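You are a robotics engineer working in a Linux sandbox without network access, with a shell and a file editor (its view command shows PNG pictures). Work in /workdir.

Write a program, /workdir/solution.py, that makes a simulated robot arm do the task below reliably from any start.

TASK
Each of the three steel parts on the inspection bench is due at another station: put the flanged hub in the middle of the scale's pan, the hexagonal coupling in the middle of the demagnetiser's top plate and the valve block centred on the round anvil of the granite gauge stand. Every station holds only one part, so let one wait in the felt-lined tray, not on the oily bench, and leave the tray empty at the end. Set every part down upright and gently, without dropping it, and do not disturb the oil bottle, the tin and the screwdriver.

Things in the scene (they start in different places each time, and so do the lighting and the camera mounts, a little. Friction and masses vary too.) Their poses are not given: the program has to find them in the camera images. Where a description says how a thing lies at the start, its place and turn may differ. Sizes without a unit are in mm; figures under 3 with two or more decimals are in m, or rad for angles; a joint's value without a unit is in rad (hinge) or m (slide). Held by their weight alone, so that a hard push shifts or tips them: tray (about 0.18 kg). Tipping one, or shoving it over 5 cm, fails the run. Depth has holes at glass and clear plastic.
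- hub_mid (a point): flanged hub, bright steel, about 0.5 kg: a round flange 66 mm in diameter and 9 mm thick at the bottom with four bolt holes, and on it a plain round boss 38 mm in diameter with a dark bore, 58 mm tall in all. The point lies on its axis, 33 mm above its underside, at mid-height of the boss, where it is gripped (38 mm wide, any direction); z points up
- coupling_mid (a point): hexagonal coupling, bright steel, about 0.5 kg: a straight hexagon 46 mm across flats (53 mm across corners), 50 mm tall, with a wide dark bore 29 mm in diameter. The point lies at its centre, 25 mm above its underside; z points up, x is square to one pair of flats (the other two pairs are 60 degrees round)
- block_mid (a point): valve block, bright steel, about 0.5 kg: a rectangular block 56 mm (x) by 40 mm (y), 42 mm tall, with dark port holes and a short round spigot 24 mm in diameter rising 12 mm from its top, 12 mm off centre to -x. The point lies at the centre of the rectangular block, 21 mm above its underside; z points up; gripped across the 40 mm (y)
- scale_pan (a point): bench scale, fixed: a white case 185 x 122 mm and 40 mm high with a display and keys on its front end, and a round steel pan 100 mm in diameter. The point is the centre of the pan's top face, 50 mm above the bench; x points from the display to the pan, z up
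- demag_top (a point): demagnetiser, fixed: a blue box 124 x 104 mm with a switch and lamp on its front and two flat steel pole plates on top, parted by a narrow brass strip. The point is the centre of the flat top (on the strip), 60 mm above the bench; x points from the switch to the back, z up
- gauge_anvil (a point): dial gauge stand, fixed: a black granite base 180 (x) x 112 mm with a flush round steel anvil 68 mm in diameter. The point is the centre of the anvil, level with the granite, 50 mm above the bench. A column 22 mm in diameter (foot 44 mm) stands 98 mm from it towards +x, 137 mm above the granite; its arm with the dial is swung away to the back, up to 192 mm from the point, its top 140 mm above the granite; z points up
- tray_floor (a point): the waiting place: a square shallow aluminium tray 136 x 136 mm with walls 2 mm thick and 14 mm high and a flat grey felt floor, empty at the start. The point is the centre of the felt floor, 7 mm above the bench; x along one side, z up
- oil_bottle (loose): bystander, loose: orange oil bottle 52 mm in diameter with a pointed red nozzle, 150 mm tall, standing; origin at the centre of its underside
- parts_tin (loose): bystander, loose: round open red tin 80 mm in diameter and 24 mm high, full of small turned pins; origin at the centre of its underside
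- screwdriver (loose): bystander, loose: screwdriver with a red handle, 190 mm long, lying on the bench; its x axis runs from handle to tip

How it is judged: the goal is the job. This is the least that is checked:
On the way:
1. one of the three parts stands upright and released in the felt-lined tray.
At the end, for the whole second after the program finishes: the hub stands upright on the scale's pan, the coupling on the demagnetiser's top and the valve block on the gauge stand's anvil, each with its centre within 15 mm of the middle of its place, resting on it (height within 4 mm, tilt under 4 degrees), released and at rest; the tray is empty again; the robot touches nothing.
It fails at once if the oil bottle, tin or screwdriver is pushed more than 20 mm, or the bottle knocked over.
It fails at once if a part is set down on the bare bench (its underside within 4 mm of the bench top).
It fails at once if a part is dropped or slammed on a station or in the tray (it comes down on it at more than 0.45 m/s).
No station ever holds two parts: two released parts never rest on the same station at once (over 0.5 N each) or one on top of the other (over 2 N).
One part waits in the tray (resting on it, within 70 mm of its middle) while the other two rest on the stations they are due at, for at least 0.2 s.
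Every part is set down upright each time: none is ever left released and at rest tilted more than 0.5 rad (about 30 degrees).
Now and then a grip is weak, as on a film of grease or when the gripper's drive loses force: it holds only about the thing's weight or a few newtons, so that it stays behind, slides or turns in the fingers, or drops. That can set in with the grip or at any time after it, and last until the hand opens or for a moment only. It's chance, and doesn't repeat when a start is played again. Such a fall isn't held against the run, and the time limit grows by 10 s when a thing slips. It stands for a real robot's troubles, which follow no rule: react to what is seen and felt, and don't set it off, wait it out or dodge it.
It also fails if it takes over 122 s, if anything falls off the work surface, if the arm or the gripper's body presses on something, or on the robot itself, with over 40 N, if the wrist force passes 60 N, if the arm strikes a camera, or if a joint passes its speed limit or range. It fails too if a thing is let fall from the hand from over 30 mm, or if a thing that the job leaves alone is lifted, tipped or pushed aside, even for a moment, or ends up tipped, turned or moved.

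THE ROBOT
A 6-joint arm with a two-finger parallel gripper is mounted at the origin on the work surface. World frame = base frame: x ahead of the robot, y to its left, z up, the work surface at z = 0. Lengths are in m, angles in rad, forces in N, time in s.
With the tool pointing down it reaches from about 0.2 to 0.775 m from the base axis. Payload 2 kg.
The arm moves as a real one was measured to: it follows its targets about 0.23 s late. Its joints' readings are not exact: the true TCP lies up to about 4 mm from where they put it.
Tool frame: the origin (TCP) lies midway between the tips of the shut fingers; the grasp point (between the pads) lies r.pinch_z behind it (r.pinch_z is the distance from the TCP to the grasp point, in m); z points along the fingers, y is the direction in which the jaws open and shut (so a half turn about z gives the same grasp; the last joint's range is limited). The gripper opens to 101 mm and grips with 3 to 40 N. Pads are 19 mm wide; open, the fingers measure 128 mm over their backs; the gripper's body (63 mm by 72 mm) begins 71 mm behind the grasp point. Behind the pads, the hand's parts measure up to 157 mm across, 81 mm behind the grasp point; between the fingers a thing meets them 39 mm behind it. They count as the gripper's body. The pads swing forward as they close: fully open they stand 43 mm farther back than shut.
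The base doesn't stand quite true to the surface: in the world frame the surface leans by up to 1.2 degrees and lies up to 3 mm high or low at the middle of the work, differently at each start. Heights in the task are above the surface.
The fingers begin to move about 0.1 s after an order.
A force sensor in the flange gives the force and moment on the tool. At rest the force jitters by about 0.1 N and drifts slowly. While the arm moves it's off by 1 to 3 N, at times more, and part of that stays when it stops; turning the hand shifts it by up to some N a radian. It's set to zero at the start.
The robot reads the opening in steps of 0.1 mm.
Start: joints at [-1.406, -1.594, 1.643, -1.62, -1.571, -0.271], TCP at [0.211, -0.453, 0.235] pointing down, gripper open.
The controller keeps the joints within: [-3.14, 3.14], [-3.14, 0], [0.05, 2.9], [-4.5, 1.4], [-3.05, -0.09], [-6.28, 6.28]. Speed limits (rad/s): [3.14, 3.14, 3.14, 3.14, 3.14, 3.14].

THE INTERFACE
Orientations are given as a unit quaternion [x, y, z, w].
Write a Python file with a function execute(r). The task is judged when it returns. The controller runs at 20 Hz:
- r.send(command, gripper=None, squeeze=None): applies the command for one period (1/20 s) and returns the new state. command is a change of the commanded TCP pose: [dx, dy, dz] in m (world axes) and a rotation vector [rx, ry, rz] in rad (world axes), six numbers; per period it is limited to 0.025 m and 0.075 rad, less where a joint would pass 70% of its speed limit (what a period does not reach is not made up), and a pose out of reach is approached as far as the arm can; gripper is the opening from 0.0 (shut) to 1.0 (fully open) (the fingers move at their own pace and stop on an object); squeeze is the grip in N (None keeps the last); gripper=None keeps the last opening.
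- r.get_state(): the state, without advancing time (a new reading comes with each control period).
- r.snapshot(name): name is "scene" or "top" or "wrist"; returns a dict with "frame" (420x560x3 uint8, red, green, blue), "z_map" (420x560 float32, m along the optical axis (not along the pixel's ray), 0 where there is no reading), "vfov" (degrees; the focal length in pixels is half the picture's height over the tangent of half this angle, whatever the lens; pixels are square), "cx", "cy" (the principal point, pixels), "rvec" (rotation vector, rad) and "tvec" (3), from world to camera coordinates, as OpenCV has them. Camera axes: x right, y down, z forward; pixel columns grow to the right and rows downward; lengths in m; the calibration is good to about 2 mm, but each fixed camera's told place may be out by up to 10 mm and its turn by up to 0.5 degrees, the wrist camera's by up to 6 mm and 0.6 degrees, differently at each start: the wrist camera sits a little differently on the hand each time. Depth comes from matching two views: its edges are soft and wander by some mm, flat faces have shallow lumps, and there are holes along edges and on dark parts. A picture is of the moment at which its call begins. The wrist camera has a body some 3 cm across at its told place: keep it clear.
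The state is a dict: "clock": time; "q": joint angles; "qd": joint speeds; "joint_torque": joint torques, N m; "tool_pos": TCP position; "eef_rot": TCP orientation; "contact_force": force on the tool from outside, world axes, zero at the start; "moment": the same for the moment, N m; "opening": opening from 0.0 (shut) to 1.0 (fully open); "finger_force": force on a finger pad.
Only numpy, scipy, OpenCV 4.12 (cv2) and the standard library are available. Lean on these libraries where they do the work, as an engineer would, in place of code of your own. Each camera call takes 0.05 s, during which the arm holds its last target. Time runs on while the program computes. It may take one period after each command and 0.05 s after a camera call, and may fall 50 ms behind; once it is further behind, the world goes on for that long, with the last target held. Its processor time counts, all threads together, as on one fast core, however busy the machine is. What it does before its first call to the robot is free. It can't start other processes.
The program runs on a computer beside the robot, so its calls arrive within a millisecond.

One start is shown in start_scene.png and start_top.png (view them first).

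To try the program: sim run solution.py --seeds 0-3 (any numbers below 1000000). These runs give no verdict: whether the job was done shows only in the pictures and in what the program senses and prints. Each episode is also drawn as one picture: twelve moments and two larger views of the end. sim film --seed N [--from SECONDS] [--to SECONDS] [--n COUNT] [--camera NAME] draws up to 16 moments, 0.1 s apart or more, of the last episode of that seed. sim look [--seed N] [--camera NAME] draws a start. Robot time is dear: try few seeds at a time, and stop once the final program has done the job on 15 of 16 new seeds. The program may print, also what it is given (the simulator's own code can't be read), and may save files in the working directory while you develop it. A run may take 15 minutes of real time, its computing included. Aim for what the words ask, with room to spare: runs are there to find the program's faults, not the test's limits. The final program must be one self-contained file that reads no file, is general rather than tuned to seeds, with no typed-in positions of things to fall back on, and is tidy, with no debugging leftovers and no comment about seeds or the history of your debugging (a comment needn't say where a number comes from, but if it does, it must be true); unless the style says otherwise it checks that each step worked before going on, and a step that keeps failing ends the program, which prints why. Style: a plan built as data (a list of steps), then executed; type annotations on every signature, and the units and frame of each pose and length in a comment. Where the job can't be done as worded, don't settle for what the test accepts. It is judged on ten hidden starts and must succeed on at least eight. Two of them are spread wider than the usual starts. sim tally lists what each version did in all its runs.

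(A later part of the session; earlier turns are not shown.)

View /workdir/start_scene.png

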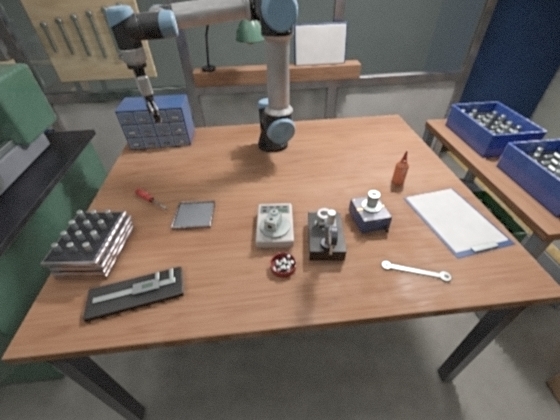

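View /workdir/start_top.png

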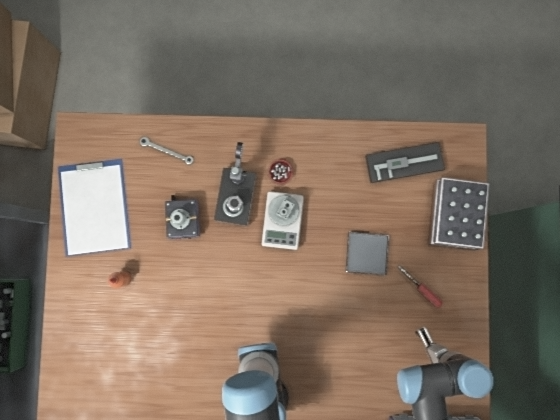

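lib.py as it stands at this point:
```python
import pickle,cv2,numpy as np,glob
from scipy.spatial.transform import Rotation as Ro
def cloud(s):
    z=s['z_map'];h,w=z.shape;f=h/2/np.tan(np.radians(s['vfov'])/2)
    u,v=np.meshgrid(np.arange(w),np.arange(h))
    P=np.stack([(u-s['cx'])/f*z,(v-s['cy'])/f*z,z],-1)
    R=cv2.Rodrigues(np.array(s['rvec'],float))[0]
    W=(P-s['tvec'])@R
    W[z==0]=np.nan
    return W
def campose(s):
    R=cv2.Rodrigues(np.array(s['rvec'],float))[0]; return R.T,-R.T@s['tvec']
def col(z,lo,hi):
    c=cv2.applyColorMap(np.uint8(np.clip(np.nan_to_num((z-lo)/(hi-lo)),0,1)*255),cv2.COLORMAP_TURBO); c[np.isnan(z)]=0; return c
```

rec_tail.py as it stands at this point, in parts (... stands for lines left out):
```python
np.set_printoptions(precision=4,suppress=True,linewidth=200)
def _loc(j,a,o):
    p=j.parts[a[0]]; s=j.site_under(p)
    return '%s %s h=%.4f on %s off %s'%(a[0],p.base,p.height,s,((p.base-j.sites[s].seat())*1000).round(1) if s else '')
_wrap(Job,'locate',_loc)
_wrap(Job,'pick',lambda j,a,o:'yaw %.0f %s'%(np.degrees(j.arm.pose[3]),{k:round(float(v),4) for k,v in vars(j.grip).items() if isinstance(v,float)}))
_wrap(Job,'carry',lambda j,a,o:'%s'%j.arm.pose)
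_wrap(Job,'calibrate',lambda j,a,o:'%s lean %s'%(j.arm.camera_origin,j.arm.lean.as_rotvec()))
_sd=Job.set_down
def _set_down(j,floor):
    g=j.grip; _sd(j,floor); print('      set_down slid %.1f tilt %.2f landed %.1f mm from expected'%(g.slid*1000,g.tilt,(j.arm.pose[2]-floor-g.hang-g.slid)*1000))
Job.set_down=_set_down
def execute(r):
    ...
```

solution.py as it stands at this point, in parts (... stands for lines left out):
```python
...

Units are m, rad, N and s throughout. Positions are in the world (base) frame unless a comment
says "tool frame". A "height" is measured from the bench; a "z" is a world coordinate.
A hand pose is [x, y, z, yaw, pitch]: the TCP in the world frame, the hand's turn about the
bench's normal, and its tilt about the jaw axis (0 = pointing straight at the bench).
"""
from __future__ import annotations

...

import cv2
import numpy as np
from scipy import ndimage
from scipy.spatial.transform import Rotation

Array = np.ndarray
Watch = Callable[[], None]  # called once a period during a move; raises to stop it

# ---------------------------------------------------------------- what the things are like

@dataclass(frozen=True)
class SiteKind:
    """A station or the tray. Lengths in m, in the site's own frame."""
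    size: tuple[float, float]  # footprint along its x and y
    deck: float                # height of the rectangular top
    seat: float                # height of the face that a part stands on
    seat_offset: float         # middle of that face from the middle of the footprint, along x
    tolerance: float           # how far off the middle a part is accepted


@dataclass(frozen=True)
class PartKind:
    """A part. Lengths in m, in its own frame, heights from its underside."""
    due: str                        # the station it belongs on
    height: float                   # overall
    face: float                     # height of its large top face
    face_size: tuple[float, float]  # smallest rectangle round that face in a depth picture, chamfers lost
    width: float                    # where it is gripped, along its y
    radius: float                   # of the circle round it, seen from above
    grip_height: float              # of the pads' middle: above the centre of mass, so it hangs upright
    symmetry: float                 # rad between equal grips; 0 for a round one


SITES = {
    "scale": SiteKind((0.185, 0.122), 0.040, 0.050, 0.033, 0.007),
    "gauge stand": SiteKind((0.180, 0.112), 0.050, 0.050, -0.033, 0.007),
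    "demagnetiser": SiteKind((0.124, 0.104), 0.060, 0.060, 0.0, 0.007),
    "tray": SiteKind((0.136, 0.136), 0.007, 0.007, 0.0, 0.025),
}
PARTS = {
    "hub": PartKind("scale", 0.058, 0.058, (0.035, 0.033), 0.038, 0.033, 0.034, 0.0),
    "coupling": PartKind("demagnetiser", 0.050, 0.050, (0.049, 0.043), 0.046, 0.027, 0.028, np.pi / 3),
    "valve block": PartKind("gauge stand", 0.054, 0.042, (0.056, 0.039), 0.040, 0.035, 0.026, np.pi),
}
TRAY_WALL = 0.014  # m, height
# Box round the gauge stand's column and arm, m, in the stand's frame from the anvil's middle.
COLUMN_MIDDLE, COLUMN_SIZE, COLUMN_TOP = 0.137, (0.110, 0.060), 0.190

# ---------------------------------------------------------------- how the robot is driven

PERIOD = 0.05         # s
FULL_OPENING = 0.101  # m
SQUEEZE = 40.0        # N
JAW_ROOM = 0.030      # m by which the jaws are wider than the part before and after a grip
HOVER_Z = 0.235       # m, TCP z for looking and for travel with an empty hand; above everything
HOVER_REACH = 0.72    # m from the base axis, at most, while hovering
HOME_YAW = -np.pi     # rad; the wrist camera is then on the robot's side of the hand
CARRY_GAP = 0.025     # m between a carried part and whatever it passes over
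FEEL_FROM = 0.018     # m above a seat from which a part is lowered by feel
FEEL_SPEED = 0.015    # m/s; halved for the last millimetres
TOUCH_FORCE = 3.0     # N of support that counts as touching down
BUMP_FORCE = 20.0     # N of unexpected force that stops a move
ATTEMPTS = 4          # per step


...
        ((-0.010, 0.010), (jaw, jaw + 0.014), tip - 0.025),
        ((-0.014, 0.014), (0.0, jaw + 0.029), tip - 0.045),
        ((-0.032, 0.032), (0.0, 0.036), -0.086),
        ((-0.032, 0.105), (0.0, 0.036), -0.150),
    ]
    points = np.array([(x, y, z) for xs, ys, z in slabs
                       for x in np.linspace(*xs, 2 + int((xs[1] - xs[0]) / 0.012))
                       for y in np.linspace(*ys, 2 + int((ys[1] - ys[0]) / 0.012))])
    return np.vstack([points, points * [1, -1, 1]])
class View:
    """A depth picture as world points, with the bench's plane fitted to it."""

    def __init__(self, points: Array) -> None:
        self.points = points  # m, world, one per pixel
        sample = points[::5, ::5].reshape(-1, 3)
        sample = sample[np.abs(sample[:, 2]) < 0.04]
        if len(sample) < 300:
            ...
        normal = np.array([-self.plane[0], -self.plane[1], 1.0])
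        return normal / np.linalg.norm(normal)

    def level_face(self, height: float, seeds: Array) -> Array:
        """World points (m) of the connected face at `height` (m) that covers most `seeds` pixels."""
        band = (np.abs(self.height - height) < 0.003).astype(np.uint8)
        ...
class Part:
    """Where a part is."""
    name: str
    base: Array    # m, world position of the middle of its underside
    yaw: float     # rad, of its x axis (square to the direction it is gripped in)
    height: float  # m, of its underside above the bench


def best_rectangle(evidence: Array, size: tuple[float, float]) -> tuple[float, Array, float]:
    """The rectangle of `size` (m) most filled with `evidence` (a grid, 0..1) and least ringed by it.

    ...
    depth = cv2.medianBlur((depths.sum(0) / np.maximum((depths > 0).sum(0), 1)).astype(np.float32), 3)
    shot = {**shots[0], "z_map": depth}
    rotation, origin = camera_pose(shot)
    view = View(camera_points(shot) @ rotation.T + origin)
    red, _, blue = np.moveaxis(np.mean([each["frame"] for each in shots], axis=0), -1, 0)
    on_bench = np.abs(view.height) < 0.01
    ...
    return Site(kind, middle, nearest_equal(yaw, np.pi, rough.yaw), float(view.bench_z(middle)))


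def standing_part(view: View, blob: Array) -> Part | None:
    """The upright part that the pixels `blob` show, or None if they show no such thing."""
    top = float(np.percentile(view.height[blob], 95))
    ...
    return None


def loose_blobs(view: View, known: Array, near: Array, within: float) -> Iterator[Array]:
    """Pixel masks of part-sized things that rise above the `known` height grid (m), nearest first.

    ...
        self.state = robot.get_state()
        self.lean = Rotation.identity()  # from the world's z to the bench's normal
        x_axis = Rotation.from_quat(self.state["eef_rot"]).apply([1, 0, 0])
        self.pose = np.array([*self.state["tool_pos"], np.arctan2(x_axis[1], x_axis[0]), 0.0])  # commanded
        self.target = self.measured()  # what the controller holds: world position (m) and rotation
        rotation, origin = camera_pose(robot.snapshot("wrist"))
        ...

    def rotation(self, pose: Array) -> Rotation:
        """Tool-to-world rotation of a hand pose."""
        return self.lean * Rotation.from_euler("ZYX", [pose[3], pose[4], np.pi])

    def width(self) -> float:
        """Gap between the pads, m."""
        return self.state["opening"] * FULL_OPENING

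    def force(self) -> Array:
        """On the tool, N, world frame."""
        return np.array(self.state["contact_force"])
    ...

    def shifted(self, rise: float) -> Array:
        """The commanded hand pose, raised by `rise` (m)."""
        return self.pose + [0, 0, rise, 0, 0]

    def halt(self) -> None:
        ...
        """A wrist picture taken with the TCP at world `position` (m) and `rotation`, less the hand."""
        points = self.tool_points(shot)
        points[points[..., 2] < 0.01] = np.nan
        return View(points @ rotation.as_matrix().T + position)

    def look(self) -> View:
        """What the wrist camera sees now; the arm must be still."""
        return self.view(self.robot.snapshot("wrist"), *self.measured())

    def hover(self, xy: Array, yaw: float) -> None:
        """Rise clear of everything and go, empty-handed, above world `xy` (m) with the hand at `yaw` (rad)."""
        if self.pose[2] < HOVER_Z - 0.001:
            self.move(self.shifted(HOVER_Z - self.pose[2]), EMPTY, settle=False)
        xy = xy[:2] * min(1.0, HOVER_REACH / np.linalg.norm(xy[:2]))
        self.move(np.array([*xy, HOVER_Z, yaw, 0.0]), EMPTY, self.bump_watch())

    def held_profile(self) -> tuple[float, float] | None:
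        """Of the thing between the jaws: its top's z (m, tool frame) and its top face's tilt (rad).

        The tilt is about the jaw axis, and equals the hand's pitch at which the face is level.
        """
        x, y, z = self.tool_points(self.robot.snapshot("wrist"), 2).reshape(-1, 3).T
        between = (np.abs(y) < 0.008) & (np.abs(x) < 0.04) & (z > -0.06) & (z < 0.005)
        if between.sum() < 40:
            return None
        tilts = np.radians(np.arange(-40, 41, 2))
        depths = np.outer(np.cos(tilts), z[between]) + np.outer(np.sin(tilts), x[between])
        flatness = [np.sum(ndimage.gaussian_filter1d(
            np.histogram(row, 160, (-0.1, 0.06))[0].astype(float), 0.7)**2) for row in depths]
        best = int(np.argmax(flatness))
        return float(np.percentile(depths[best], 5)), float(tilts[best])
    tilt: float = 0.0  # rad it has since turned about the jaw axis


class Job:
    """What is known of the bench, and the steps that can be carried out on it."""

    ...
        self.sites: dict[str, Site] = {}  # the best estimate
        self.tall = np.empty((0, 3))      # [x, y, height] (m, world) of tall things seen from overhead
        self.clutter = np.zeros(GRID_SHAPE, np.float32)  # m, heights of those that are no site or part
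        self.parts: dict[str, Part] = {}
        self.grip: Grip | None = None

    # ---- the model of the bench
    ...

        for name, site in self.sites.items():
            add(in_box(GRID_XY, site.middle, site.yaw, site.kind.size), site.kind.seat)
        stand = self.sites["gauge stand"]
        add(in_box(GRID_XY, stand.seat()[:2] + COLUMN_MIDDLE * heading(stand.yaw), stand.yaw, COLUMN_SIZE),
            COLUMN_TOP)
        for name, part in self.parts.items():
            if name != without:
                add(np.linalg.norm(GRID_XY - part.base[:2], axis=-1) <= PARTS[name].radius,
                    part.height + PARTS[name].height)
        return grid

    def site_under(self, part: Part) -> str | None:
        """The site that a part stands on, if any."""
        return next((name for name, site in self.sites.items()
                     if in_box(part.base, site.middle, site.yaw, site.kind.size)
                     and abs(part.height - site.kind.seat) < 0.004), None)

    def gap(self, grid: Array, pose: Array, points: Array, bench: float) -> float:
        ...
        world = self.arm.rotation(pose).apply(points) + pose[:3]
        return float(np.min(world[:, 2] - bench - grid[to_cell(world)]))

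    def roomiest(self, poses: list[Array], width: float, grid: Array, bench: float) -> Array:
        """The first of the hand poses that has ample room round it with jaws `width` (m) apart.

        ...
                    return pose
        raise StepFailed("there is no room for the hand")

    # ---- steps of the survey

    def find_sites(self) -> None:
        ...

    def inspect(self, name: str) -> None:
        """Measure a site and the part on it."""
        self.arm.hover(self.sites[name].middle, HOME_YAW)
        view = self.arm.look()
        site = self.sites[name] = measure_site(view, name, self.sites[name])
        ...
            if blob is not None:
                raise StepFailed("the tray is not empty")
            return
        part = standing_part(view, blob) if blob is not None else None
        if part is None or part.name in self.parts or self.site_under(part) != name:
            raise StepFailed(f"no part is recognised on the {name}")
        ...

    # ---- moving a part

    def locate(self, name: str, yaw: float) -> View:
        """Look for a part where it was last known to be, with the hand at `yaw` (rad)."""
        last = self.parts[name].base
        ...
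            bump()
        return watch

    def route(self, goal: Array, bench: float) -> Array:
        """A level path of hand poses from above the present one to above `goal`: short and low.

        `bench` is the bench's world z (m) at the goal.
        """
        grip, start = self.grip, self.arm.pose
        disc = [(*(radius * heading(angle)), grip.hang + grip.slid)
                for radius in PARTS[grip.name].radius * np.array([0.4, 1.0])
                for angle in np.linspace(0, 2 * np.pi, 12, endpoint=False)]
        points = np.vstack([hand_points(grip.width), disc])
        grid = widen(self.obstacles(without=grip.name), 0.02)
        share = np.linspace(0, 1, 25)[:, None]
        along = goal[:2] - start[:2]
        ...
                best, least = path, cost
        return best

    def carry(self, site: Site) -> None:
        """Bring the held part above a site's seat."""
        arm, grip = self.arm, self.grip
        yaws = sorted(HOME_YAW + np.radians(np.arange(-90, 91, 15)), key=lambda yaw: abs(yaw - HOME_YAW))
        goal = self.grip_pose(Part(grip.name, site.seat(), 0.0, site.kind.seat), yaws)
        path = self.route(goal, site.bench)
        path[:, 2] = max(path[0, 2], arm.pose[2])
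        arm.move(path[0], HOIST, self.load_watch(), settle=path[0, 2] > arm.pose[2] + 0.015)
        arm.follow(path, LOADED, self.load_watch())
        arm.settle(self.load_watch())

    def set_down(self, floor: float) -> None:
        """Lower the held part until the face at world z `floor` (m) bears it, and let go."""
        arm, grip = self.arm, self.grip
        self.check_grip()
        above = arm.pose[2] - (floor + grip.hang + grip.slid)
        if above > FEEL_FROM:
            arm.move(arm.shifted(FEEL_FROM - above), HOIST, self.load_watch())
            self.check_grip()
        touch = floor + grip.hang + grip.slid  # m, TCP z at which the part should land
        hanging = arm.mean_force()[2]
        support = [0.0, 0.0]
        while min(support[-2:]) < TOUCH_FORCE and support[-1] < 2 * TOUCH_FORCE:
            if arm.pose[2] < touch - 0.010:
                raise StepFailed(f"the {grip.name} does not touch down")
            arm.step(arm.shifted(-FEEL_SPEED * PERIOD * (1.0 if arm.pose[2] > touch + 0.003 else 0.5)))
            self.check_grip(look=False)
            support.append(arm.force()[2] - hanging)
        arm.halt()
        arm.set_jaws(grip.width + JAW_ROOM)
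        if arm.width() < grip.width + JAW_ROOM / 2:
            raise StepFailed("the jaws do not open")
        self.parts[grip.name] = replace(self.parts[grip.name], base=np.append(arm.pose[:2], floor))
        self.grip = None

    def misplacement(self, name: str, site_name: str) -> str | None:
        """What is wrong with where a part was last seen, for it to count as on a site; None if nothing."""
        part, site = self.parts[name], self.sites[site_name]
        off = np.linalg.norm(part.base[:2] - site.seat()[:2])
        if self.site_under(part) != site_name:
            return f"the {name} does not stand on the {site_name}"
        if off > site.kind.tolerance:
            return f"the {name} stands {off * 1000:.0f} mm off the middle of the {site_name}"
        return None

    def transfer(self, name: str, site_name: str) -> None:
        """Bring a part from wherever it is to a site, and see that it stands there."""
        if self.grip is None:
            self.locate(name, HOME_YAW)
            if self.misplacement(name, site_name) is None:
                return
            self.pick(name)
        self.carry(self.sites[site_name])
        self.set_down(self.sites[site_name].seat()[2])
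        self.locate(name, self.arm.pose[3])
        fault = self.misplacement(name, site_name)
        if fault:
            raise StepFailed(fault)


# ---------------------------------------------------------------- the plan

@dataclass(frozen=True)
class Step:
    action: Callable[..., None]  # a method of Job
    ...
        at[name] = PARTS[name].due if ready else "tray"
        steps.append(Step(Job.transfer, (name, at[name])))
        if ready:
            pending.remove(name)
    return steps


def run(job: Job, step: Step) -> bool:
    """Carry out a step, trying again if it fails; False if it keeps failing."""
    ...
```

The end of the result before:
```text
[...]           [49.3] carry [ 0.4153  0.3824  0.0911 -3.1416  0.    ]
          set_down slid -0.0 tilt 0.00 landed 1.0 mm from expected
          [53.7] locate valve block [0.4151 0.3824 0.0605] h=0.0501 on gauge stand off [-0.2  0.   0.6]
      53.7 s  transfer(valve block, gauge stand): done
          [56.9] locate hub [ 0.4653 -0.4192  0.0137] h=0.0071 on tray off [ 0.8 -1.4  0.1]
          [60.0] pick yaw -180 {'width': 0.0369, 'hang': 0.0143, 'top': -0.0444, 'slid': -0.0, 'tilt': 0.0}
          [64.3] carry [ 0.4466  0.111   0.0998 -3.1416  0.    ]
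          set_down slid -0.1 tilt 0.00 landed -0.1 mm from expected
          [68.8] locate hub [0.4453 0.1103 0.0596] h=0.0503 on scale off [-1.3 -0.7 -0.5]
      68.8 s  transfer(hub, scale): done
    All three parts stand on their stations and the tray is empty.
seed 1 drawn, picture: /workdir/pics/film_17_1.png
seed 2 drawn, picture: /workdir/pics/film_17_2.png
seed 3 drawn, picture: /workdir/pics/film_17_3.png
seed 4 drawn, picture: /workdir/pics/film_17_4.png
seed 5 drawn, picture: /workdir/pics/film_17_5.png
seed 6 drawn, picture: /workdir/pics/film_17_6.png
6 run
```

```bash
cd /workdir; python3 -c "
from lib import *
np.set_printoptions(precision=2,suppress=True,linewidth=200)
L,shots=pickle.load(open('data/r_17793_12223.pkl','rb'))
for st,c,k in L:
    if 57.2<st['clock']<59.5: print('%.2f z%.1f'%(st['clock'],st['tool_pos'][2]*1000),st['contact_force'],'%.1f %.1f'%(st['opening']*101,st['finger_force']),k)
"
cat > inj.py <<'E'

# ---- fault injection: let the grip go weak partway along the Nth carry
_follow=Arm.follow; _count=[0]
def _f(arm,path,pace,watch=None):
    if pace is LOADED and len(path)>2:
        _count[0]+=1
        if _count[0] in INJ:
            t0=arm.robot.get_state()['clock']; at=INJ[_count[0]]; done=[]
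            def w():
                if not done and arm.state['clock']-t0>at:
                    done.append(1); print('      INJECT at',arm.state['clock'],arm.state['tool_pos']); arm.robot.send([0]*6,gripper=0.0,squeeze=3.0)
                watch()
            return _follow(arm,path,pace,w)
    return _follow(arm,path,pace,watch)
Arm.follow=_f
E
(cat solution.py rec_tail.py; echo "INJ={1:0.9}"; cat inj.py) > dev.py; sim run dev.py --seeds 3 | grep -v -e 'inspect.*done' -e map_clutter -e find_sites -e 'calibrate(.*done'
```

```text
57.25 z15.9 [ 1.59 -2.35  4.78] 39.4 36.9 {}
57.35 z15.9 [ 1.46 -2.83  4.76] 39.4 36.9 {}
57.40 z15.9 [ 2.1  -2.54  3.18] 39.4 36.9 {}
57.45 z15.9 [ 3.49 -2.31 -2.65] 39.4 37.8 {}
57.50 z16.2 [ 3.1  -2.29 -4.57] 39.4 38.2 {}
57.55 z17.1 [ 2.76 -2.42 -4.62] 39.4 38.2 {}
57.60 z18.7 [ 2.66 -2.4  -4.91] 39.4 38.1 {}
57.65 z21.2 [ 2.74 -2.53 -4.43] 39.3 38.1 {}
57.70 z24.2 [ 2.32 -3.09 -4.35] 39.3 38.1 {}
57.75 z27.4 [ 2.2  -2.74 -3.41] 39.1 38.1 {}
57.80 z30.5 [ 2.42 -3.36 -3.62] 39.0 38.0 {}
57.85 z33.2 [ 2.94 -2.73 -4.02] 38.8 38.0 {}
57.90 z35.4 [ 3.26 -2.77 -4.4 ] 38.7 38.0 {}
57.95 z37.0 [ 2.37 -3.25 -4.11] 38.6 38.0 {}
58.00 z38.1 [ 2.99 -2.96 -3.94] 38.6 38.0 {}
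58.05 z38.9 [ 3.1  -2.87 -3.63] 38.6 38.0 {}
58.10 z39.4 [ 2.85 -3.08 -3.71] 38.4 38.0 {}
58.15 z39.7 [ 2.83 -2.67 -3.76] 38.4 38.0 {}
58.20 z39.9 [ 2.57 -3.01 -3.95] 38.4 38.0 {}
58.25 z40.1 [ 2.75 -3.06 -3.95] 38.4 38.0 {}
58.40 z40.3 [ 2.63 -2.33 -4.13] 38.4 38.1 {}
58.45 z40.3 [ 2.89 -2.7  -4.02] 38.4 38.1 {}
58.50 z40.3 [ 2.94 -2.51 -4.21] 38.4 38.1 {}
58.55 z40.3 [ 3.27 -2.74 -4.2 ] 38.4 38.1 {}
58.60 z40.3 [ 2.58 -2.63 -4.33] 38.4 38.1 {}
58.65 z40.3 [ 2.52 -2.87 -3.26] 38.4 38.1 {}
58.70 z40.3 [ 1.37 -2.94 -0.25] 38.4 38.4 {}
58.75 z40.2 [ 0.36 -3.08  2.58] 38.4 38.7 {}
58.80 z40.2 [ 0.07 -3.36  4.83] 38.4 39.0 {}
58.85 z40.1 [ 0.29 -3.13  5.06] 38.4 39.1 {}
58.90 z40.1 [ 0.95 -2.79  3.25] 38.4 39.0 {}
58.95 z40.1 [ 2.04 -2.75  1.4 ] 38.4 38.8 {}
59.00 z40.1 [ 2.91 -2.35 -0.29] 38.4 38.7 {'gripper': 0.6870991474147414, 'squeeze': 40.0}
59.05 z40.2 [ 3.49 -1.92 -1.4 ] 38.4 38.6 {}
59.10 z40.1 [ 2.35 -2.26 -0.21] 43.5 0.0 {}
59.15 z40.2 [ 2.55 -2.58 -0.2 ] 49.8 0.0 {}
59.20 z40.2 [ 2.42 -2.19  0.13] 56.1 0.0 {}
59.25 z40.2 [ 2.51 -2.25  0.34] 62.6 0.0 {}
59.30 z40.2 [ 2.63 -2.41  0.16] 68.5 0.0 {}
59.35 z40.2 [ 2.19 -2.56 -0.28] 69.3 0.0 {}
59.40 z40.2 [ 2.69 -2.43 -0.14] 69.3 0.0 {}
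59.45 z40.2 [ 2.3  -2.31 -0.43] 69.3 0.0 {}
seed 3: ran (65.78 s, 0.33 s of it while the program computed)
  peaks (forces smoothed over 0.04 s; joint_speed as a share of its limit): {'wrist_N': 11.99, 'joint_speed': 0.44}
  printed:
    /workdir/data/r_18111_19548.pkl
          [5.4] calibrate [ 0.0833 -0.0084 -0.1734] lean [ 0.0035 -0.0215  0.    ]
          [13.8] locate hub [0.5352 0.0001 0.0591] h=0.0603 on demagnetiser off [ 0.9 -3.6  0.2]
          [16.9] pick yaw -180 {'width': 0.0369, 'hang': 0.0143, 'top': -0.0445, 'slid': 0.0001, 'tilt': 0.0}
          INJECT at 17.875 [ 0.5573 -0.1351  0.0981]
          [19.3] carry [ 0.5823 -0.2976  0.0985 -3.1416  0.    ]
          set_down slid 1.7 tilt 0.00 landed 0.5 mm from expected
          [24.5] locate hub [ 0.5821 -0.2985  0.0048] h=0.0071 on tray off [-0.2 -0.9  0.1]
      24.5 s  transfer(hub, tray): done
          [27.2] locate coupling [0.411  0.3005 0.0488] h=0.0505 on gauge stand off [15.3 11.9  0.2]
          [31.0] pick yaw -158 {'width': 0.0454, 'hang': 0.0064, 'top': -0.0443, 'slid': -0.0001, 'tilt': 0.0}
          [33.9] carry [ 0.5343  0.0037  0.0908 -3.1416  0.    ]
          set_down slid 0.0 tilt 0.00 landed 0.9 mm from expected
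          [38.3] locate coupling [0.5338 0.0041 0.0595] h=0.0606 on demagnetiser off [-0.5  0.4  0.5]
      38.3 s  transfer(coupling, demagnetiser): done
          [39.8] locate valve block [ 0.4013 -0.1915  0.0457] h=0.0500 on scale off [-7.5 -4.9  0.4]
          [43.7] pick yaw -214 {'width': 0.0394, 'hang': 0.0059, 'top': -0.0482, 'slid': 0.0001, 'tilt': -0.0349}
          [46.7] carry [ 0.3957  0.2887  0.0803 -3.1416  0.    ]
          set_down slid -0.4 tilt 0.00 landed 0.3 mm from expected
          [51.2] locate valve block [0.3953 0.2887 0.0481] h=0.0501 on gauge stand off [-0.4 -0.  -0.6]
      51.2 s  transfer(valve block, gauge stand): done
          [53.7] locate hub [ 0.5822 -0.2986  0.0048] h=0.0071 on tray off [-0.1 -1.   0.1]
          [57.2] pick yaw -180 {'width': 0.0369, 'hang': 0.0143, 'top': -0.0445, 'slid': 0.0023, 'tilt': 0.0}
          [59.9] carry [ 0.4089 -0.1866  0.0875 -3.1416  0.    ]
          set_down slid 2.1 tilt 0.00 landed 1.0 mm from expected
          [64.4] locate hub [ 0.4087 -0.1868  0.0461] h=0.0504 on scale off [-0.2 -0.1  0.9]
      64.4 s  transfer(hub, scale): done
    All three parts stand on their stations and the tray is empty.
seed 3 drawn, picture: /workdir/pics/film_18_3.png
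1 run
```

```bash
cd /workdir; cp solution.py v1.py; python3 - <<'E'
s=open('solution.py').read()
def rep(a,b):
    global s
    assert s.count(a)==1,a
    s=s.replace(a,b)
def between(a,b,new):
    global s
    assert s.count(a)==1 and s.count(b)>=1,(a,b)
    i=s.index(a);j=s.index(b,i);s=s[:i]+new+s[j:]
rep("""A hand pose is [x, y, z, yaw, pitch]: the TCP in the world frame, the hand's turn about the
bench's normal, and its tilt about the jaw axis (0 = pointing straight at the bench).
""","""A hand pose is [x, y, z, yaw, pitch, roll]: the TCP in the world frame, the hand's turn about the
bench's normal, and its tilt about the jaw axis and across it (0, 0 = pointing at the bench).
A part's frame has its origin in the middle of the part's underside, and z along its axis.
""")
rep("from scipy import ndimage\n","from scipy import ndimage\nfrom scipy.optimize import least_squares\n")
between("@dataclass(frozen=True)\nclass PartKind","SITES = {",'''@dataclass(frozen=True)
class PartKind:
    """A part. Lengths in m, in the part's frame."""
    due: str                        # the station it belongs on
    height: float                   # overall
    radius: float                   # of the circle round it, seen from above
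    face: float                     # z of its large top face
    face_size: tuple[float, float]  # smallest rectangle round that face in a depth picture, chamfers lost
    grip_z: float                   # of the pads' middle: above the centre of mass, so it hangs upright
    grip_step: float                # rad between the directions it can be gripped in, starting across y
    widths: tuple[float, ...]       # in those directions, repeating; the first is the best to grip
    shape: Callable[[Array], Array]  # signed distance from points to its surface


def prism(across: Array, z: Array, bottom: float, top: float) -> Array:
    """Signed distance (m) to an upright prism, given that to its outline; part's frame."""
    return np.maximum(across, np.maximum(bottom - z, z - top))


def hub_shape(points: Array) -> Array:
    x, y, z = points.T
    return np.minimum(prism(np.hypot(x, y) - 0.033, z, 0.0, 0.009), prism(np.hypot(x, y) - 0.019, z, 0.0, 0.058))


def coupling_shape(points: Array) -> Array:
    x, y, z = points.T
    return prism(np.maximum(np.abs(y), np.abs(x) * np.sqrt(0.75) + np.abs(y) / 2) - 0.023, z, 0.0, 0.050)


def block_shape(points: Array) -> Array:
    x, y, z = points.T
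    return np.minimum(prism(np.maximum(np.abs(x) - 0.028, np.abs(y) - 0.020), z, 0.0, 0.042),
                      prism(np.hypot(x + 0.012, y) - 0.012, z, 0.0, 0.054))


''')
between("PARTS = {","TRAY_WALL",'''PARTS = {
    "hub": PartKind("scale", 0.058, 0.033, 0.058, (0.035, 0.033), 0.034, np.pi / 12, (0.038,), hub_shape),
    "coupling": PartKind("demagnetiser", 0.050, 0.027, 0.050, (0.049, 0.043), 0.028, np.pi / 6,
                         (0.046, 0.053), coupling_shape),
    "valve block": PartKind("gauge stand", 0.054, 0.035, 0.042, (0.056, 0.039), 0.026, np.pi / 2,
                            (0.040, 0.056), block_shape),
}
''')
rep("""CARRY_GAP =""","""LEAST_YAW = -5.0      # rad; keeps the last joint within its range
MAX_TILT = 1.06       # rad by which the hand may lean to set a fallen part upright
WRIST_BEHIND = 0.333  # m from the TCP back to the wrist's centre
CARRY_GAP =""")
rep("ATTEMPTS = 4          # per step","""SLIDE_LIMIT = 0.008   # m by which a part may slide in the jaws before that is acted on
TURN_LIMIT = 0.12     # rad, the same for turning
ATTEMPTS = 5          # per step""")
rep("""        ((-0.032, 0.105), (0.0, 0.036), -0.150),
""","""        ((-0.032, 0.105), (0.0, 0.036), -0.150),
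        ((-0.045, 0.045), (0.0, 0.045), -0.220),
        ((-0.060, 0.060), (0.0, 0.060), -0.300),
""")
rep("""    def __init__(self, points: Array) -> None:
        self.points = points  # m, world, one per pixel
""","""    def __init__(self, points: Array, eye: Array) -> None:
        self.points = points  # m, world, one per pixel
        self.eye = eye        # m, world position of the camera
""")
rep("View(camera_points(shot) @ rotation.T + origin)","View(camera_points(shot) @ rotation.T + origin, origin)")
rep("View(points @ rotation.as_matrix().T + position)","View(points @ rotation.as_matrix().T + position, position + rotation.apply(self.camera_origin))")
rep("""    def level_face(""","""    def smooth(self) -> Array:
        \"\"\"Pixels that lie on a real surface, not on the smear across an edge.\"\"\"
        return cv2.morphologyEx(self.height, cv2.MORPH_GRADIENT, np.ones((3, 3))) < 0.006

    def level_face(""")
between("    base: Array    # m, world position of the middle of its underside","def best_rectangle",'''    base: Array         # m, world position of its frame's origin
    rotation: Rotation  # from its frame to the world's
    bench: float        # m, world z of the bench there

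    def at(self, z: float) -> Array:
        """World position (m) of the point `z` (m) up its axis."""
        return self.base + self.rotation.apply([0, 0, z])

    def upright(self) -> bool:
        return bool(self.rotation.apply([0, 0, 1])[2] > np.cos(0.06))


''')
between("def standing_part","def loose_blobs",'''def standing_part(view: View, blob: Array, lean: Rotation) -> Part | None:
    """The upright part that the pixels `blob` show, if they show one; `lean` is the bench's."""
    top = float(np.percentile(view.height[blob], 95))
    for name, kind in PARTS.items():
        face = view.level_face(top - kind.height + kind.face, blob)
        if len(face) < 600:
            continue
        middle, size, yaw = fit_rectangle(face)
        spread = face - face.mean(axis=0)
        slope = np.linalg.lstsq(spread[:, :2], spread[:, 2], rcond=None)[0] - view.plane[:2]
        if np.abs(size - kind.face_size).max() < 0.006 and np.linalg.norm(slope) < 0.06:
            if name == "coupling":  # the sixth moment points at a hexagon's corners
                yaw = np.angle(np.sum((spread[:, :2] @ [1, 1j])**6)) / 6
            base = np.append(middle, np.median(face[:, 2])) - lean.apply([0, 0, kind.face])
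            return Part(name, base, lean * Rotation.from_euler("z", yaw), float(view.bench_z(middle)))
    return None


def fallen_part(view: View, blob: Array, name: str, known: Array) -> Part | None:
    """The named part, lying any way up, if its shape fits the pixels `blob` and their surroundings.

    `known` is the height grid (m) of everything else.
    """
    kind, middle = PARTS[name], np.median(view.points[blob], axis=0)
    xy = np.nan_to_num(view.points[..., :2])
    around = view.smooth() & (view.height > -0.01) & (np.linalg.norm(xy - middle[:2], axis=-1) < 0.06)
    own = around & (view.height > widen(known, 0.004)[to_cell(xy)] + 0.006)
    own &= cv2.dilate(np.uint8(blob), np.ones((31, 31))) > 0
    if own.sum() < 400:
        return None
    chance = np.random.default_rng(0)
    surface, behind = chance.choice(view.points[own], 250), chance.choice(view.points[around], 900)
    rays = (view.eye - behind) / np.linalg.norm(view.eye - behind, axis=1, keepdims=True)
    air = behind + rays * chance.uniform(0.004, 0.06, (len(behind), 1))  # the camera saw through these
    samples, half = np.vstack([surface, air]), np.array([0, 0, kind.height / 2])

    def misfit(pose: Array) -> Array:
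        """In mm, for the part's centre (m, world) and rotation vector."""
        distance = kind.shape((samples - pose[:3]) @ cv2.Rodrigues(pose[3:])[0] + half)
        return 1000 * np.append(distance[:len(surface)], np.minimum(distance[len(surface):] + 0.001, 0))

    def fit(pose: Array, rounds: int) -> Any:
        return least_squares(misfit, pose, loss="soft_l1", x_scale=[0.01] * 3 + [0.3] * 3, max_nfev=rounds)

    outline, _, yaw = fit_rectangle(view.points[own])
    centre = np.append(outline, np.percentile(surface[:, 2], 90) - 0.022)
    guesses = (Rotation.from_euler("z", yaw) * Rotation.create_group("O")).as_rotvec()
    fits = sorted((fit(np.append(centre, guess), 8) for guess in guesses), key=lambda each: each.cost)
    best = min((fit(each.x, 30) for each in fits[:4]), key=lambda each: each.cost)
    if best.cost > 1.5 * len(surface):
        return None
    rotation = Rotation.from_rotvec(best.x[3:])
    return Part(name, best.x[:3] - rotation.apply(half), rotation, float(view.bench_z(middle)))


''')
rep("np.arctan2(x_axis[1], x_axis[0]), 0.0])  # commanded","np.arctan2(x_axis[1], x_axis[0]), 0, 0])  # commanded")
rep("""        return self.lean * Rotation.from_euler("ZYX", [pose[3], pose[4], np.pi])
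""","""        return self.lean * Rotation.from_euler("ZYX", [pose[3], pose[4], pose[5] + np.pi])

    def pose_of(self, position: Array, rotation: Rotation) -> Array:
        \"\"\"The hand pose with the TCP at world `position` (m) and this tool-to-world rotation.\"\"\"
        yaw, pitch, roll = (self.lean.inv() * rotation * Rotation.from_euler("x", np.pi)).as_euler("ZYX")
        return np.array([*position, nearest_equal(yaw, 2 * np.pi, LEAST_YAW + np.pi), pitch, roll])
""")
rep("[0, 0, rise, 0, 0]","[0, 0, rise, 0, 0, 0]")
rep("def hover(self, xy: Array, yaw: float) -> None:","def hover(self, xy: Array, yaw: float = HOME_YAW) -> None:")
rep("[*xy, HOVER_Z, yaw, 0.0]","[*xy, HOVER_Z, yaw, 0.0, 0.0]")
rep('''"""Of the thing between the jaws: its top's z (m, tool frame) and its top face's tilt (rad).

        The tilt is about the jaw axis, and equals the hand's pitch at which the face is level.
        """''','''"""How far (m) the top of the thing in the jaws is below the pads' middle, and its tilt (rad).

        The tilt is about the tool's y axis; the distance is along the tilted thing's own axis.
        """''')
rep("np.outer(np.cos(tilts), z[between])","np.outer(np.cos(tilts), z[between] - self.pads(self.width())[2])")
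rep("(-0.1, 0.06)","(-0.08, 0.08)")
rep("""    def force(self)""","""    def pads(self, width: float) -> Array:
        \"\"\"The point (m, tool frame) between the pads' middles when they are `width` (m) apart.\"\"\"
        return np.array([0.0, 0.0, -self.robot.pinch_z - pad_retreat(width)])

    def force(self)""")
between("@dataclass\nclass Grip","class Job:",'''@dataclass
class Grip:
    """How a part sits in the hand."""
    name: str
    pads: Array        # m, tool frame: the point between the pads' middles
    to_base: Array     # m, tool frame: from there to the part's origin, when gripped
    pitch: float       # rad: the hand's pitch at which the part was upright, when gripped
    top: float | None  # m: Arm.held_profile's distance when gripped; None for a slanted grip
    width: float       # m between the pads when the part was last looked at
    slid: float = 0.0  # m it has since slid down
    tilt: float = 0.0  # rad it has since turned about the tool's y axis

    def base(self) -> Array:
        """The part's origin now (m, tool frame)."""
        return self.pads + Rotation.from_euler("y", self.tilt).apply(self.to_base + [0, 0, self.slid])

    def level_pitch(self) -> float:
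        """The hand's pitch (rad) at which the part is upright now, small turns ignored."""
        return self.pitch + (self.tilt if abs(self.tilt) > TURN_LIMIT else 0.0)

    def outline(self) -> Array:
        """Points (m, tool frame) on the ends of the cylinder round the part."""
        kind = PARTS[self.name]
        points = [(*(share * kind.radius * heading(angle)), z) for z in (0.0, -kind.height) for share in (0.4, 1.0)
                  for angle in np.linspace(0, 2 * np.pi, 12, endpoint=False)]
        return self.base() + Rotation.from_euler("y", self.level_pitch()).apply(points)


''')
rep("""        stand = self.sites["gauge stand"]
""","""        tray, stand = self.sites["tray"], self.sites["gauge stand"]
        add(in_box(GRID_XY, tray.middle, tray.yaw, tray.kind.size)
            & ~in_box(GRID_XY, tray.middle, tray.yaw, np.subtract(tray.kind.size, 3 * CELL)), TRAY_WALL)
""")
rep("part.height + PARTS[name].height)","part.base[2] - part.bench + PARTS[name].height)")
rep("""                     if in_box(part.base, site.middle, site.yaw, site.kind.size)
                     and abs(part.height - site.kind.seat) < 0.004), None)""","""                     if part.upright() and in_box(part.base, site.middle, site.yaw, site.kind.size)
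                     and abs(part.base[2] - part.bench - site.kind.seat) < 0.004), None)""")
between("    def roomiest(","    # ---- steps of the survey",'''    def best_pose(self, options: list[tuple[float, Array, float]], grid: Array, bench: float) -> int:
        """Index of the option (cost, hand pose, grip width in m) that is cheapest, cramped ones costing more.

        `grid` holds the obstacles' heights (m) above the world z `bench` (m).
        """
        grown = {penalty: widen(grid, margin) for margin, penalty in ((0.024, 0), (0.016, 1), (0.008, 3), (0.004, 6))}
        hands = {width: np.vstack([hand_points(width), hand_points(width + JAW_ROOM),
                                   hand_points(width + JAW_ROOM) - [0, 0, APPROACH]])
                 for width in {option[2] for option in options}}
        for _, index, penalty in sorted((option[0] + penalty, index, penalty)
                                        for index, option in enumerate(options) for penalty in grown):
            _, pose, width = options[index]
            wrist = pose[:3] - self.arm.rotation(pose).apply([0, 0, WRIST_BEHIND])
            if 0.24 < np.linalg.norm(wrist[:2]) < 0.78 and self.gap(grown[penalty], pose, hands[width], bench) > 0.004:
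                return index
        raise StepFailed("there is no room for the hand within the arm's reach")

''')
rep("HOVER_Z = 0.235 ","APPROACH = 0.045      # m over which the hand comes onto a part along its own axis\nHOVER_Z = 0.235 ")
rep("self.arm.hover(self.sites[name].middle, HOME_YAW)","self.arm.hover(self.sites[name].middle)")
rep("standing_part(view, blob) if blob","standing_part(view, blob, self.arm.lean) if blob")
between("    def locate(","    def route(",'''    def sight(self, name: str, near: Array) -> Part | None:
        """Look for a part from above the world point `near` (m), noting low clutter round it too."""
        self.arm.hover(near)
        view, known = self.arm.look(), self.obstacles(without=name)
        for blob in loose_blobs(view, known, near, 0.2):
            part = standing_part(view, blob, self.arm.lean)
            if part is None or part.name != name:
                part = fallen_part(view, blob, name, known)
            if part:
                low = view.smooth() & (view.height > 0.005) & (view.height < 0.03)
                low[low] = PARTS[name].shape(part.rotation.inv().apply(view.points[low] - part.base)) > 0.008
                self.low_clutter[:] = 0
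                np.maximum.at(self.low_clutter, to_cell(view.points[low]), view.height[low])
                return part
        return None

    def locate(self, name: str) -> None:
        """Find a part at or near where it was last known to be."""
        half = PARTS[name].height / 2
        last = self.parts[name].at(half)
        part = next(filter(None, (self.sight(name, last + [ahead, 0, 0]) for ahead in (0.0, 0.12, -0.12))), None)
        if part is None:
            raise StepFailed(f"the {name} is not to be seen near {np.round(last[:2], 3)}")
        # One that has got away is looked at from straight above until it is seen to lie still.
        before = last
        for _ in range(6):
            if np.linalg.norm((part.at(half) - before)[:2]) < (0.015 if part.upright() else 0.003):
                break
            before, part = part.at(half), self.sight(name, part.at(half)) or part
        axis = part.rotation.apply([0, 0, 1])
        if name == "coupling" and (axis[2] < -0.5 or axis[2] < 0.5 and axis[:2] @ (part.at(half) - last)[:2] < 0):
            # Its ends look alike: the top is taken to be the one that is up, or that toppled forward.
            part = replace(part, base=part.at(2 * half), rotation=part.rotation * Rotation.from_euler("x", np.pi))
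        self.parts[name] = part

    def choose_grip(self, part: Part) -> tuple[Array, float, float]:
        """Hand pose, width (m) and pitch relative to the part (rad) of the best grip on it.

        A standing part is gripped from above; a fallen one at a slant, so that it can be stood up.
        """
        kind, options, pitches = PARTS[part.name], [], []
        for index, turn in enumerate(np.arange(0, 2 * np.pi - 1e-6, kind.grip_step)):
            width = kind.widths[index % len(kind.widths)]
            for pitch in np.radians(np.arange(-60, 61, 15)):
                rotation = part.rotation * Rotation.from_euler("ZYX", [turn, pitch, np.pi])
                tilt = np.arccos(np.clip(-rotation.apply([0, 0, 1])[2], -1, 1))
                if tilt > MAX_TILT:
                    continue
                shallower = [0, 0, 0.01 * abs(np.sin(pitch))]
                pose = self.arm.pose_of(part.at(kind.grip_z) - rotation.apply(self.arm.pads(width) + shallower), rotation)
                cost = (0.5 * abs(pose[3] - HOME_YAW) + 3 * (width != kind.widths[0])
                        + 6 * max(tilt, abs(pitch)) + 6 * abs(pose[5]))
                options.append((cost, pose, width))
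                pitches.append(float(pitch))
        if not options:
            raise StepFailed(f"the {part.name} lies upside down and cannot be turned over in one grip")
        best = self.best_pose(options, np.maximum(self.obstacles(without=part.name), self.low_clutter), part.bench)
        return options[best][1], options[best][2], pitches[best]

    def pick(self, name: str) -> None:
        """Grip a part that has just been located, and lift it clear of what it stood on."""
        arm, part = self.arm, self.parts[name]
        pose, width, pitch = self.choose_grip(part)
        before = np.append(pose[:3] - arm.rotation(pose).apply([0, 0, APPROACH]), pose[3:])
        arm.set_jaws(width + JAW_ROOM, wait=False)
        arm.move(np.array([*before[:2], HOVER_Z, *before[3:]]), EMPTY, settle=False)
        bump = arm.bump_watch()
        arm.move(before, EMPTY, bump, settle=False)
        arm.move(pose, HOIST, bump)
        arm.set_jaws(0.0)
        found, profile = arm.width(), arm.held_profile()
        if not PARTS[name].widths[0] - 0.004 < found < width + 0.004 or profile is None:
            arm.set_jaws(width + JAW_ROOM)
            raise StepFailed(f"the jaws closed to {found * 1000:.0f} mm on the {name}")
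        to_base = arm.rotation(pose).inv().apply(part.base - pose[:3]) - arm.pads(width)
        self.grip = Grip(name, arm.pads(width), to_base, pitch, None if pitch else profile[0], found)
        arm.move(arm.shifted(CARRY_GAP), HOIST, self.load_watch(stop_on_slip=False))
        self.look_at_grip()
        if part.upright() and (self.grip.slid > SLIDE_LIMIT or abs(self.grip.tilt) > TURN_LIMIT):
            self.set_down(part.base[2])
            raise StepFailed(f"the {name} slipped as it was lifted")

    def held_base(self) -> Array:
        """World position (m) of the held part's origin."""
        position, rotation = self.arm.measured()
        return position + rotation.apply(self.grip.base())

    def look_at_grip(self) -> None:
        """Measure how far the part has slid and turned in the jaws."""
        grip = self.grip
        grip.width = self.arm.width()
        profile = self.arm.held_profile() if grip.top is not None else None
        if profile:
            grip.slid, grip.tilt = profile[0] - grip.top, profile[1]

    def feel_grip(self) -> None:
        """Raise if the part has left the jaws; look at it if they have given a little, as they do in a slip."""
        arm, grip = self.arm, self.grip
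        if arm.width() < 0.018:
            arm.halt()
            arm.set_jaws(FULL_OPENING)
            self.grip = None
            raise StepFailed(f"the {grip.name} slipped out of the jaws")
        if arm.width() > PARTS[grip.name].widths[0] - 0.005:
            self.parts[grip.name] = replace(self.parts[grip.name], base=self.held_base(), rotation=arm.lean)
            if abs(arm.width() - grip.width) > 0.00025:
                self.look_at_grip()

    def load_watch(self, stop_on_slip: bool = True) -> Watch:
        """A watch for moves with a part in the hand."""
        bump, slid = self.arm.bump_watch(), self.grip.slid

        def watch() -> None:
            self.feel_grip()
            bump()
            if stop_on_slip and self.grip.slid > slid + SLIDE_LIMIT:
                self.arm.halt()
                self.feel_grip()
                raise StepFailed(f"the {self.grip.name} slides in the jaws")
        return watch

''')
between("        disc = [(*(radius","        grid = widen(self.obstacles(without=grip.name), 0.02)","""        points = np.vstack([hand_points(grip.width), grip.outline()])
""")
between("    def carry(","    def misplacement",'''    def carry(self, site: Site) -> None:
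        """Bring the held part, upright, above a site's seat."""
        arm, grip, options = self.arm, self.grip, []
        for yaw in HOME_YAW + np.radians(np.arange(-105, 255, 15)):
            pose = np.array([0, 0, 0, yaw, grip.level_pitch(), 0])
            pose[:3] = site.seat() - arm.rotation(pose).apply(grip.base())
            options.append((0.5 * abs(yaw - HOME_YAW), pose, grip.width))
        goal = options[self.best_pose(options, self.obstacles(without=grip.name), site.bench)][1]
        path = self.route(goal, site.bench)
        path[:, 2] = max(path[0, 2], arm.pose[2])
        arm.move(path[0], HOIST, self.load_watch(), settle=path[0, 2] > arm.pose[2] + 0.015)
        arm.follow(path, LOADED, self.load_watch())
        arm.settle(self.load_watch())
        self.look_at_grip()
        if abs(grip.level_pitch() - goal[4]) > TURN_LIMIT:
            raise StepFailed(f"the {grip.name} has turned in the jaws")

    def set_down(self, floor: float) -> None:
        """Lower the held part until the face at world z `floor` (m) bears it, and let go."""
        arm, grip = self.arm, self.grip
        if self.held_base()[2] > floor + FEEL_FROM + 0.002:
            arm.move(arm.shifted(floor + FEEL_FROM - self.held_base()[2]), HOIST, self.load_watch())
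            self.look_at_grip()
        hanging, support = arm.mean_force()[2], [0.0, 0.0]
        while min(support[-2:]) < TOUCH_FORCE and support[-1] < 2 * TOUCH_FORCE:
            above = self.held_base()[2] - floor
            if above < -0.008:
                break
            arm.step(arm.shifted(-FEEL_SPEED * PERIOD * (1.0 if above > 0.006 else 0.5)))
            self.feel_grip()
            support.append(arm.force()[2] - hanging)
        arm.halt()
        self.look_at_grip()
        if abs(self.held_base()[2] - floor) > 0.007:
            arm.move(arm.shifted(CARRY_GAP), HOIST, self.load_watch())
            raise StepFailed(f"the {grip.name} does not touch down where it should")
        arm.set_jaws(grip.width + JAW_ROOM)
        if arm.width() < grip.width + JAW_ROOM / 2:
            raise StepFailed("the jaws do not open")
        self.grip = None

    def rest_if_slipping(self) -> None:
        """Set a part that has slid in the jaws down for a fresh grip, if it is above a free seat."""
        grip = self.grip
        self.look_at_grip()
        taken = {self.site_under(part) for name, part in self.parts.items() if name != grip.name}
        for name, site in self.sites.items():
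            if (grip.slid > SLIDE_LIMIT and abs(grip.tilt) < TURN_LIMIT and name not in taken
                    and np.linalg.norm((self.held_base() - site.seat())[:2]) < 0.03):
                self.set_down(site.seat()[2])
                return

''')
rep("""        if self.grip is None:
            self.locate(name, HOME_YAW)""","""        if self.grip:
            self.rest_if_slipping()
        if self.grip is None:
            self.locate(name)""")
rep("self.locate(name, self.arm.pose[3])","self.locate(name)")
rep("""        self.parts: dict[str, Part] = {}
""","""        self.low_clutter = np.zeros(GRID_SHAPE, np.float32)  # m, heights of low things last seen near a part
        self.parts: dict[str, Part] = {}
""")
rep("""            raise StepFailed(fault)
""","""            raise StepFailed(fault)

    def confirm(self, name: str) -> None:
        \"\"\"See that a part still stands in the middle of its station, and put it there if not.\"\"\"
        self.transfer(name, PARTS[name].due)
""")
rep("""            pending.remove(name)
    return steps
""","""            pending.remove(name)
    last = [step.arguments[0] for step in steps[-1:]]
    return steps + [Step(Job.confirm, (name,)) for name in PARTS if name not in last]
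""")
open('solution.py','w').write(s)

s=open('rec_tail.py').read()
rep("'%s %s h=%.4f on %s off %s'%(a[0],p.base,p.height,s,","'%s %s up=%s on %s off %s'%(a[0],p.base,p.rotation.apply([0,0,1]).round(2),s,")
rep("'yaw %.0f %s'%(np.degrees(j.arm.pose[3]),","'ypr %s %s'%(np.degrees(j.arm.pose[3:]).round(),")
rep("(j.arm.pose[2]-floor-g.hang-g.slid)*1000","(j.arm.pose[2]+j.arm.rotation(j.arm.pose).apply(g.base())[2]-floor)*1000")
s+='''
_ls=least_squares; _costs=[]
def least_squares(*a,**k):
    r=_ls(*a,**k); _costs.append(round(r.cost)); return r
_fp=fallen_part
def fallen_part(view,blob,name,known):
    _costs.clear(); _pk.dump((view.points.astype('f4'),view.eye,blob,name,known),open('/workdir/data/f_%d_%d.pkl'%(_time.time()%100000,_os.getpid()),'wb'))
    p=_fp(view,blob,name,known); print('      fallen_part',name,_costs[-4:],p and (p.at(.025),p.rotation.apply([0,0,1]))); return p
'''
open('rec_tail.py','w').write(s)
E
cat > inj.py <<'E'

# ---- fault injection: let go of the part for a moment, so far along the Nth carry
_follow=Arm.follow; _count=[0]
def _f(arm,path,pace,watch=None):
    if pace is LOADED and len(path)>2:
        _count[0]+=1
        if _count[0] in INJ:
            at,n=INJ[_count[0]]; done=[]
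            def w():
                if not done and np.linalg.norm(arm.state['tool_pos'][:2]-path[0,:2])>at:
                    done.append(1); print('      INJECT at',arm.state['clock'],arm.state['tool_pos'])
                    R=arm.robot; snd=R.send; left=[n]; w0=arm.state['opening']
                    def send(c,**k):
                        if left[0]==n: k=dict(gripper=w0+0.03)
                        if left[0]==0: k=dict(gripper=0.0); del R.send
                        left[0]-=1; return snd(c,**k)
                    R.send=send
                watch()
            return _follow(arm,path,pace,w)
    return _follow(arm,path,pace,watch)
Arm.follow=_f
E
(cat solution.py rec_tail.py; echo "INJ={1:(0.11,5),3:(0.04,5)}"; cat inj.py) > dev.py; sim run dev.py --seeds 3 | grep -v -e 'inspect.*done' -e map_clutter -e find_sites -e 'calibrate(.*done'
```

```text
seed 3: stopped at 89.12 s: the program stopped with an error, or used up its computing time (89.12 s, 0.32 s of it while the program computed)
  peaks (forces smoothed over 0.04 s; joint_speed as a share of its limit): {'wrist_N': 8.43, 'joint_speed': 0.44}
  printed:
    Traceback (most recent call last):
      File "/workdir/dev.py", line 1072, in execute
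        _pk.dump((R.log,keep),open(fn,'wb'))
        ~~~~~~~~^^^^^^^^^^^^^^^^^^^^^^^^^^^^
    OSError: [Errno 27] File too large
    /workdir/data/r_18567_21621.pkl
          [5.5] calibrate [ 0.0832 -0.008  -0.1734] lean [ 0.0035 -0.0215  0.    ]
          [13.9] locate hub [0.5366 0.0007 0.0592] up=[-0.02 -0.    1.  ] on demagnetiser off [ 2.5 -3.7  0.3]
          [17.7] pick ypr [-174.    0.   -0.] {'pitch': 0.0, 'top': -0.0249, 'width': 0.0369, 'slid': 0.0001, 'tilt': 0.0}
          INJECT at 18.6167 [ 0.5537 -0.1103  0.0982]
      20.6 s  transfer(hub, tray), attempt 1: the hub slipped out of the jaws
          [23.0] locate hub [ 0.572  -0.1721 -0.0015] up=[-0.02 -0.    1.  ] on None off 
          [26.9] pick ypr [-178.    0.   -0.] {'pitch': 0.0, 'top': -0.025, 'width': 0.0369, 'slid': 0.0001, 'tilt': 0.0}
          [29.1] carry [ 0.5813 -0.2966  0.0518 -3.1416  0.     -0.    ]
          set_down slid 0.0 tilt 0.00 landed 0.6 mm from expected
          [33.8] locate hub [ 0.5815 -0.297   0.0048] up=[-0.02 -0.    1.  ] on tray off [-0.1 -0.4  0.1]
      33.8 s  transfer(hub, tray): done
          [36.5] locate coupling [0.4125 0.3012 0.0488] up=[-0.02 -0.    1.  ] on gauge stand off [16.3 11.7  0.2]
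          [40.7] pick ypr [-158.    0.   -0.] {'pitch': 0.0, 'top': -0.0228, 'width': 0.0454, 'slid': 0.0, 'tilt': 0.0}
          INJECT at 41.6167 [0.4084 0.2598 0.0906]
      42.0 s  transfer(coupling, demagnetiser), attempt 1: the coupling slides in the jaws
      43.6 s  transfer(coupling, demagnetiser), attempt 2: the coupling slipped out of the jaws
          [46.4] locate coupling [ 0.4054  0.1275 -0.0024] up=[-0.02 -0.    1.  ] on None off 
          [50.7] pick ypr [-207.    0.   -0.] {'pitch': 0.0, 'top': -0.0228, 'width': 0.0454, 'slid': 0.0, 'tilt': 0.0}
          [53.9] carry [ 0.5339  0.0044  0.0909 -3.1416  0.      0.    ]
          set_down slid 0.1 tilt 0.00 landed 0.5 mm from expected
          [58.3] locate coupling [0.5326 0.0052 0.0591] up=[-0.02 -0.    1.  ] on demagnetiser off [-1.5  0.8  0.2]
      58.3 s  transfer(coupling, demagnetiser): done
          [59.8] locate valve block [ 0.4019 -0.1909  0.0456] up=[-0.02 -0.    1.  ] on scale off [-6.8 -4.2  0.4]
          [64.1] pick ypr [-214.    0.   -0.] {'pitch': 0.0, 'top': -0.0287, 'width': 0.0394, 'slid': 0.0006, 'tilt': -0.0349}
          [67.2] carry [ 0.3952  0.2895  0.0808 -3.1416  0.      0.    ]
          set_down slid 0.5 tilt -0.03 landed -0.6 mm from expected
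          [71.8] locate valve block [0.3961 0.2897 0.048 ] up=[-0.02 -0.    1.  ] on gauge stand off [-0.1  0.2 -0.6]
      71.8 s  transfer(valve block, gauge stand): done
          [74.3] locate hub [ 0.5815 -0.2967  0.0048] up=[-0.02 -0.    1.  ] on tray off [-0.  -0.1  0.1]
          [78.5] pick ypr [-182.    0.   -0.] {'pitch': 0.0, 'top': -0.025, 'width': 0.0369, 'slid': -0.0, 'tilt': 0.0}
          [81.2] carry [ 0.4084 -0.1868  0.0852 -3.1416  0.      0.    ]
          set_down slid -0.2 tilt 0.00 landed 1.1 mm from expected
          [85.6] locate hub [ 0.4087 -0.186   0.046 ] up=[-0.02 -0.    1.  ] on scale off [-0.   0.7  0.7]
      85.6 s  transfer(hub, scale): done
          [87.4] locate coupling [0.5325 0.0052 0.0591] up=[-0.02 -0.    1.  ] on demagnetiser off [-1.6  0.7  0.2]
      87.4 s  confirm(coupling): done
          [89.1] locate valve block [0.3959 0.2899 0.0481] up=[-0.02 -0.    1.  ] on gauge stand off [-0.3  0.4 -0.6]
      89.1 s  confirm(valve block): done
    All three parts stand on their stations and the tray is empty.
seed 3 drawn, picture: /workdir/pics/film_19_3.png
1 run
```

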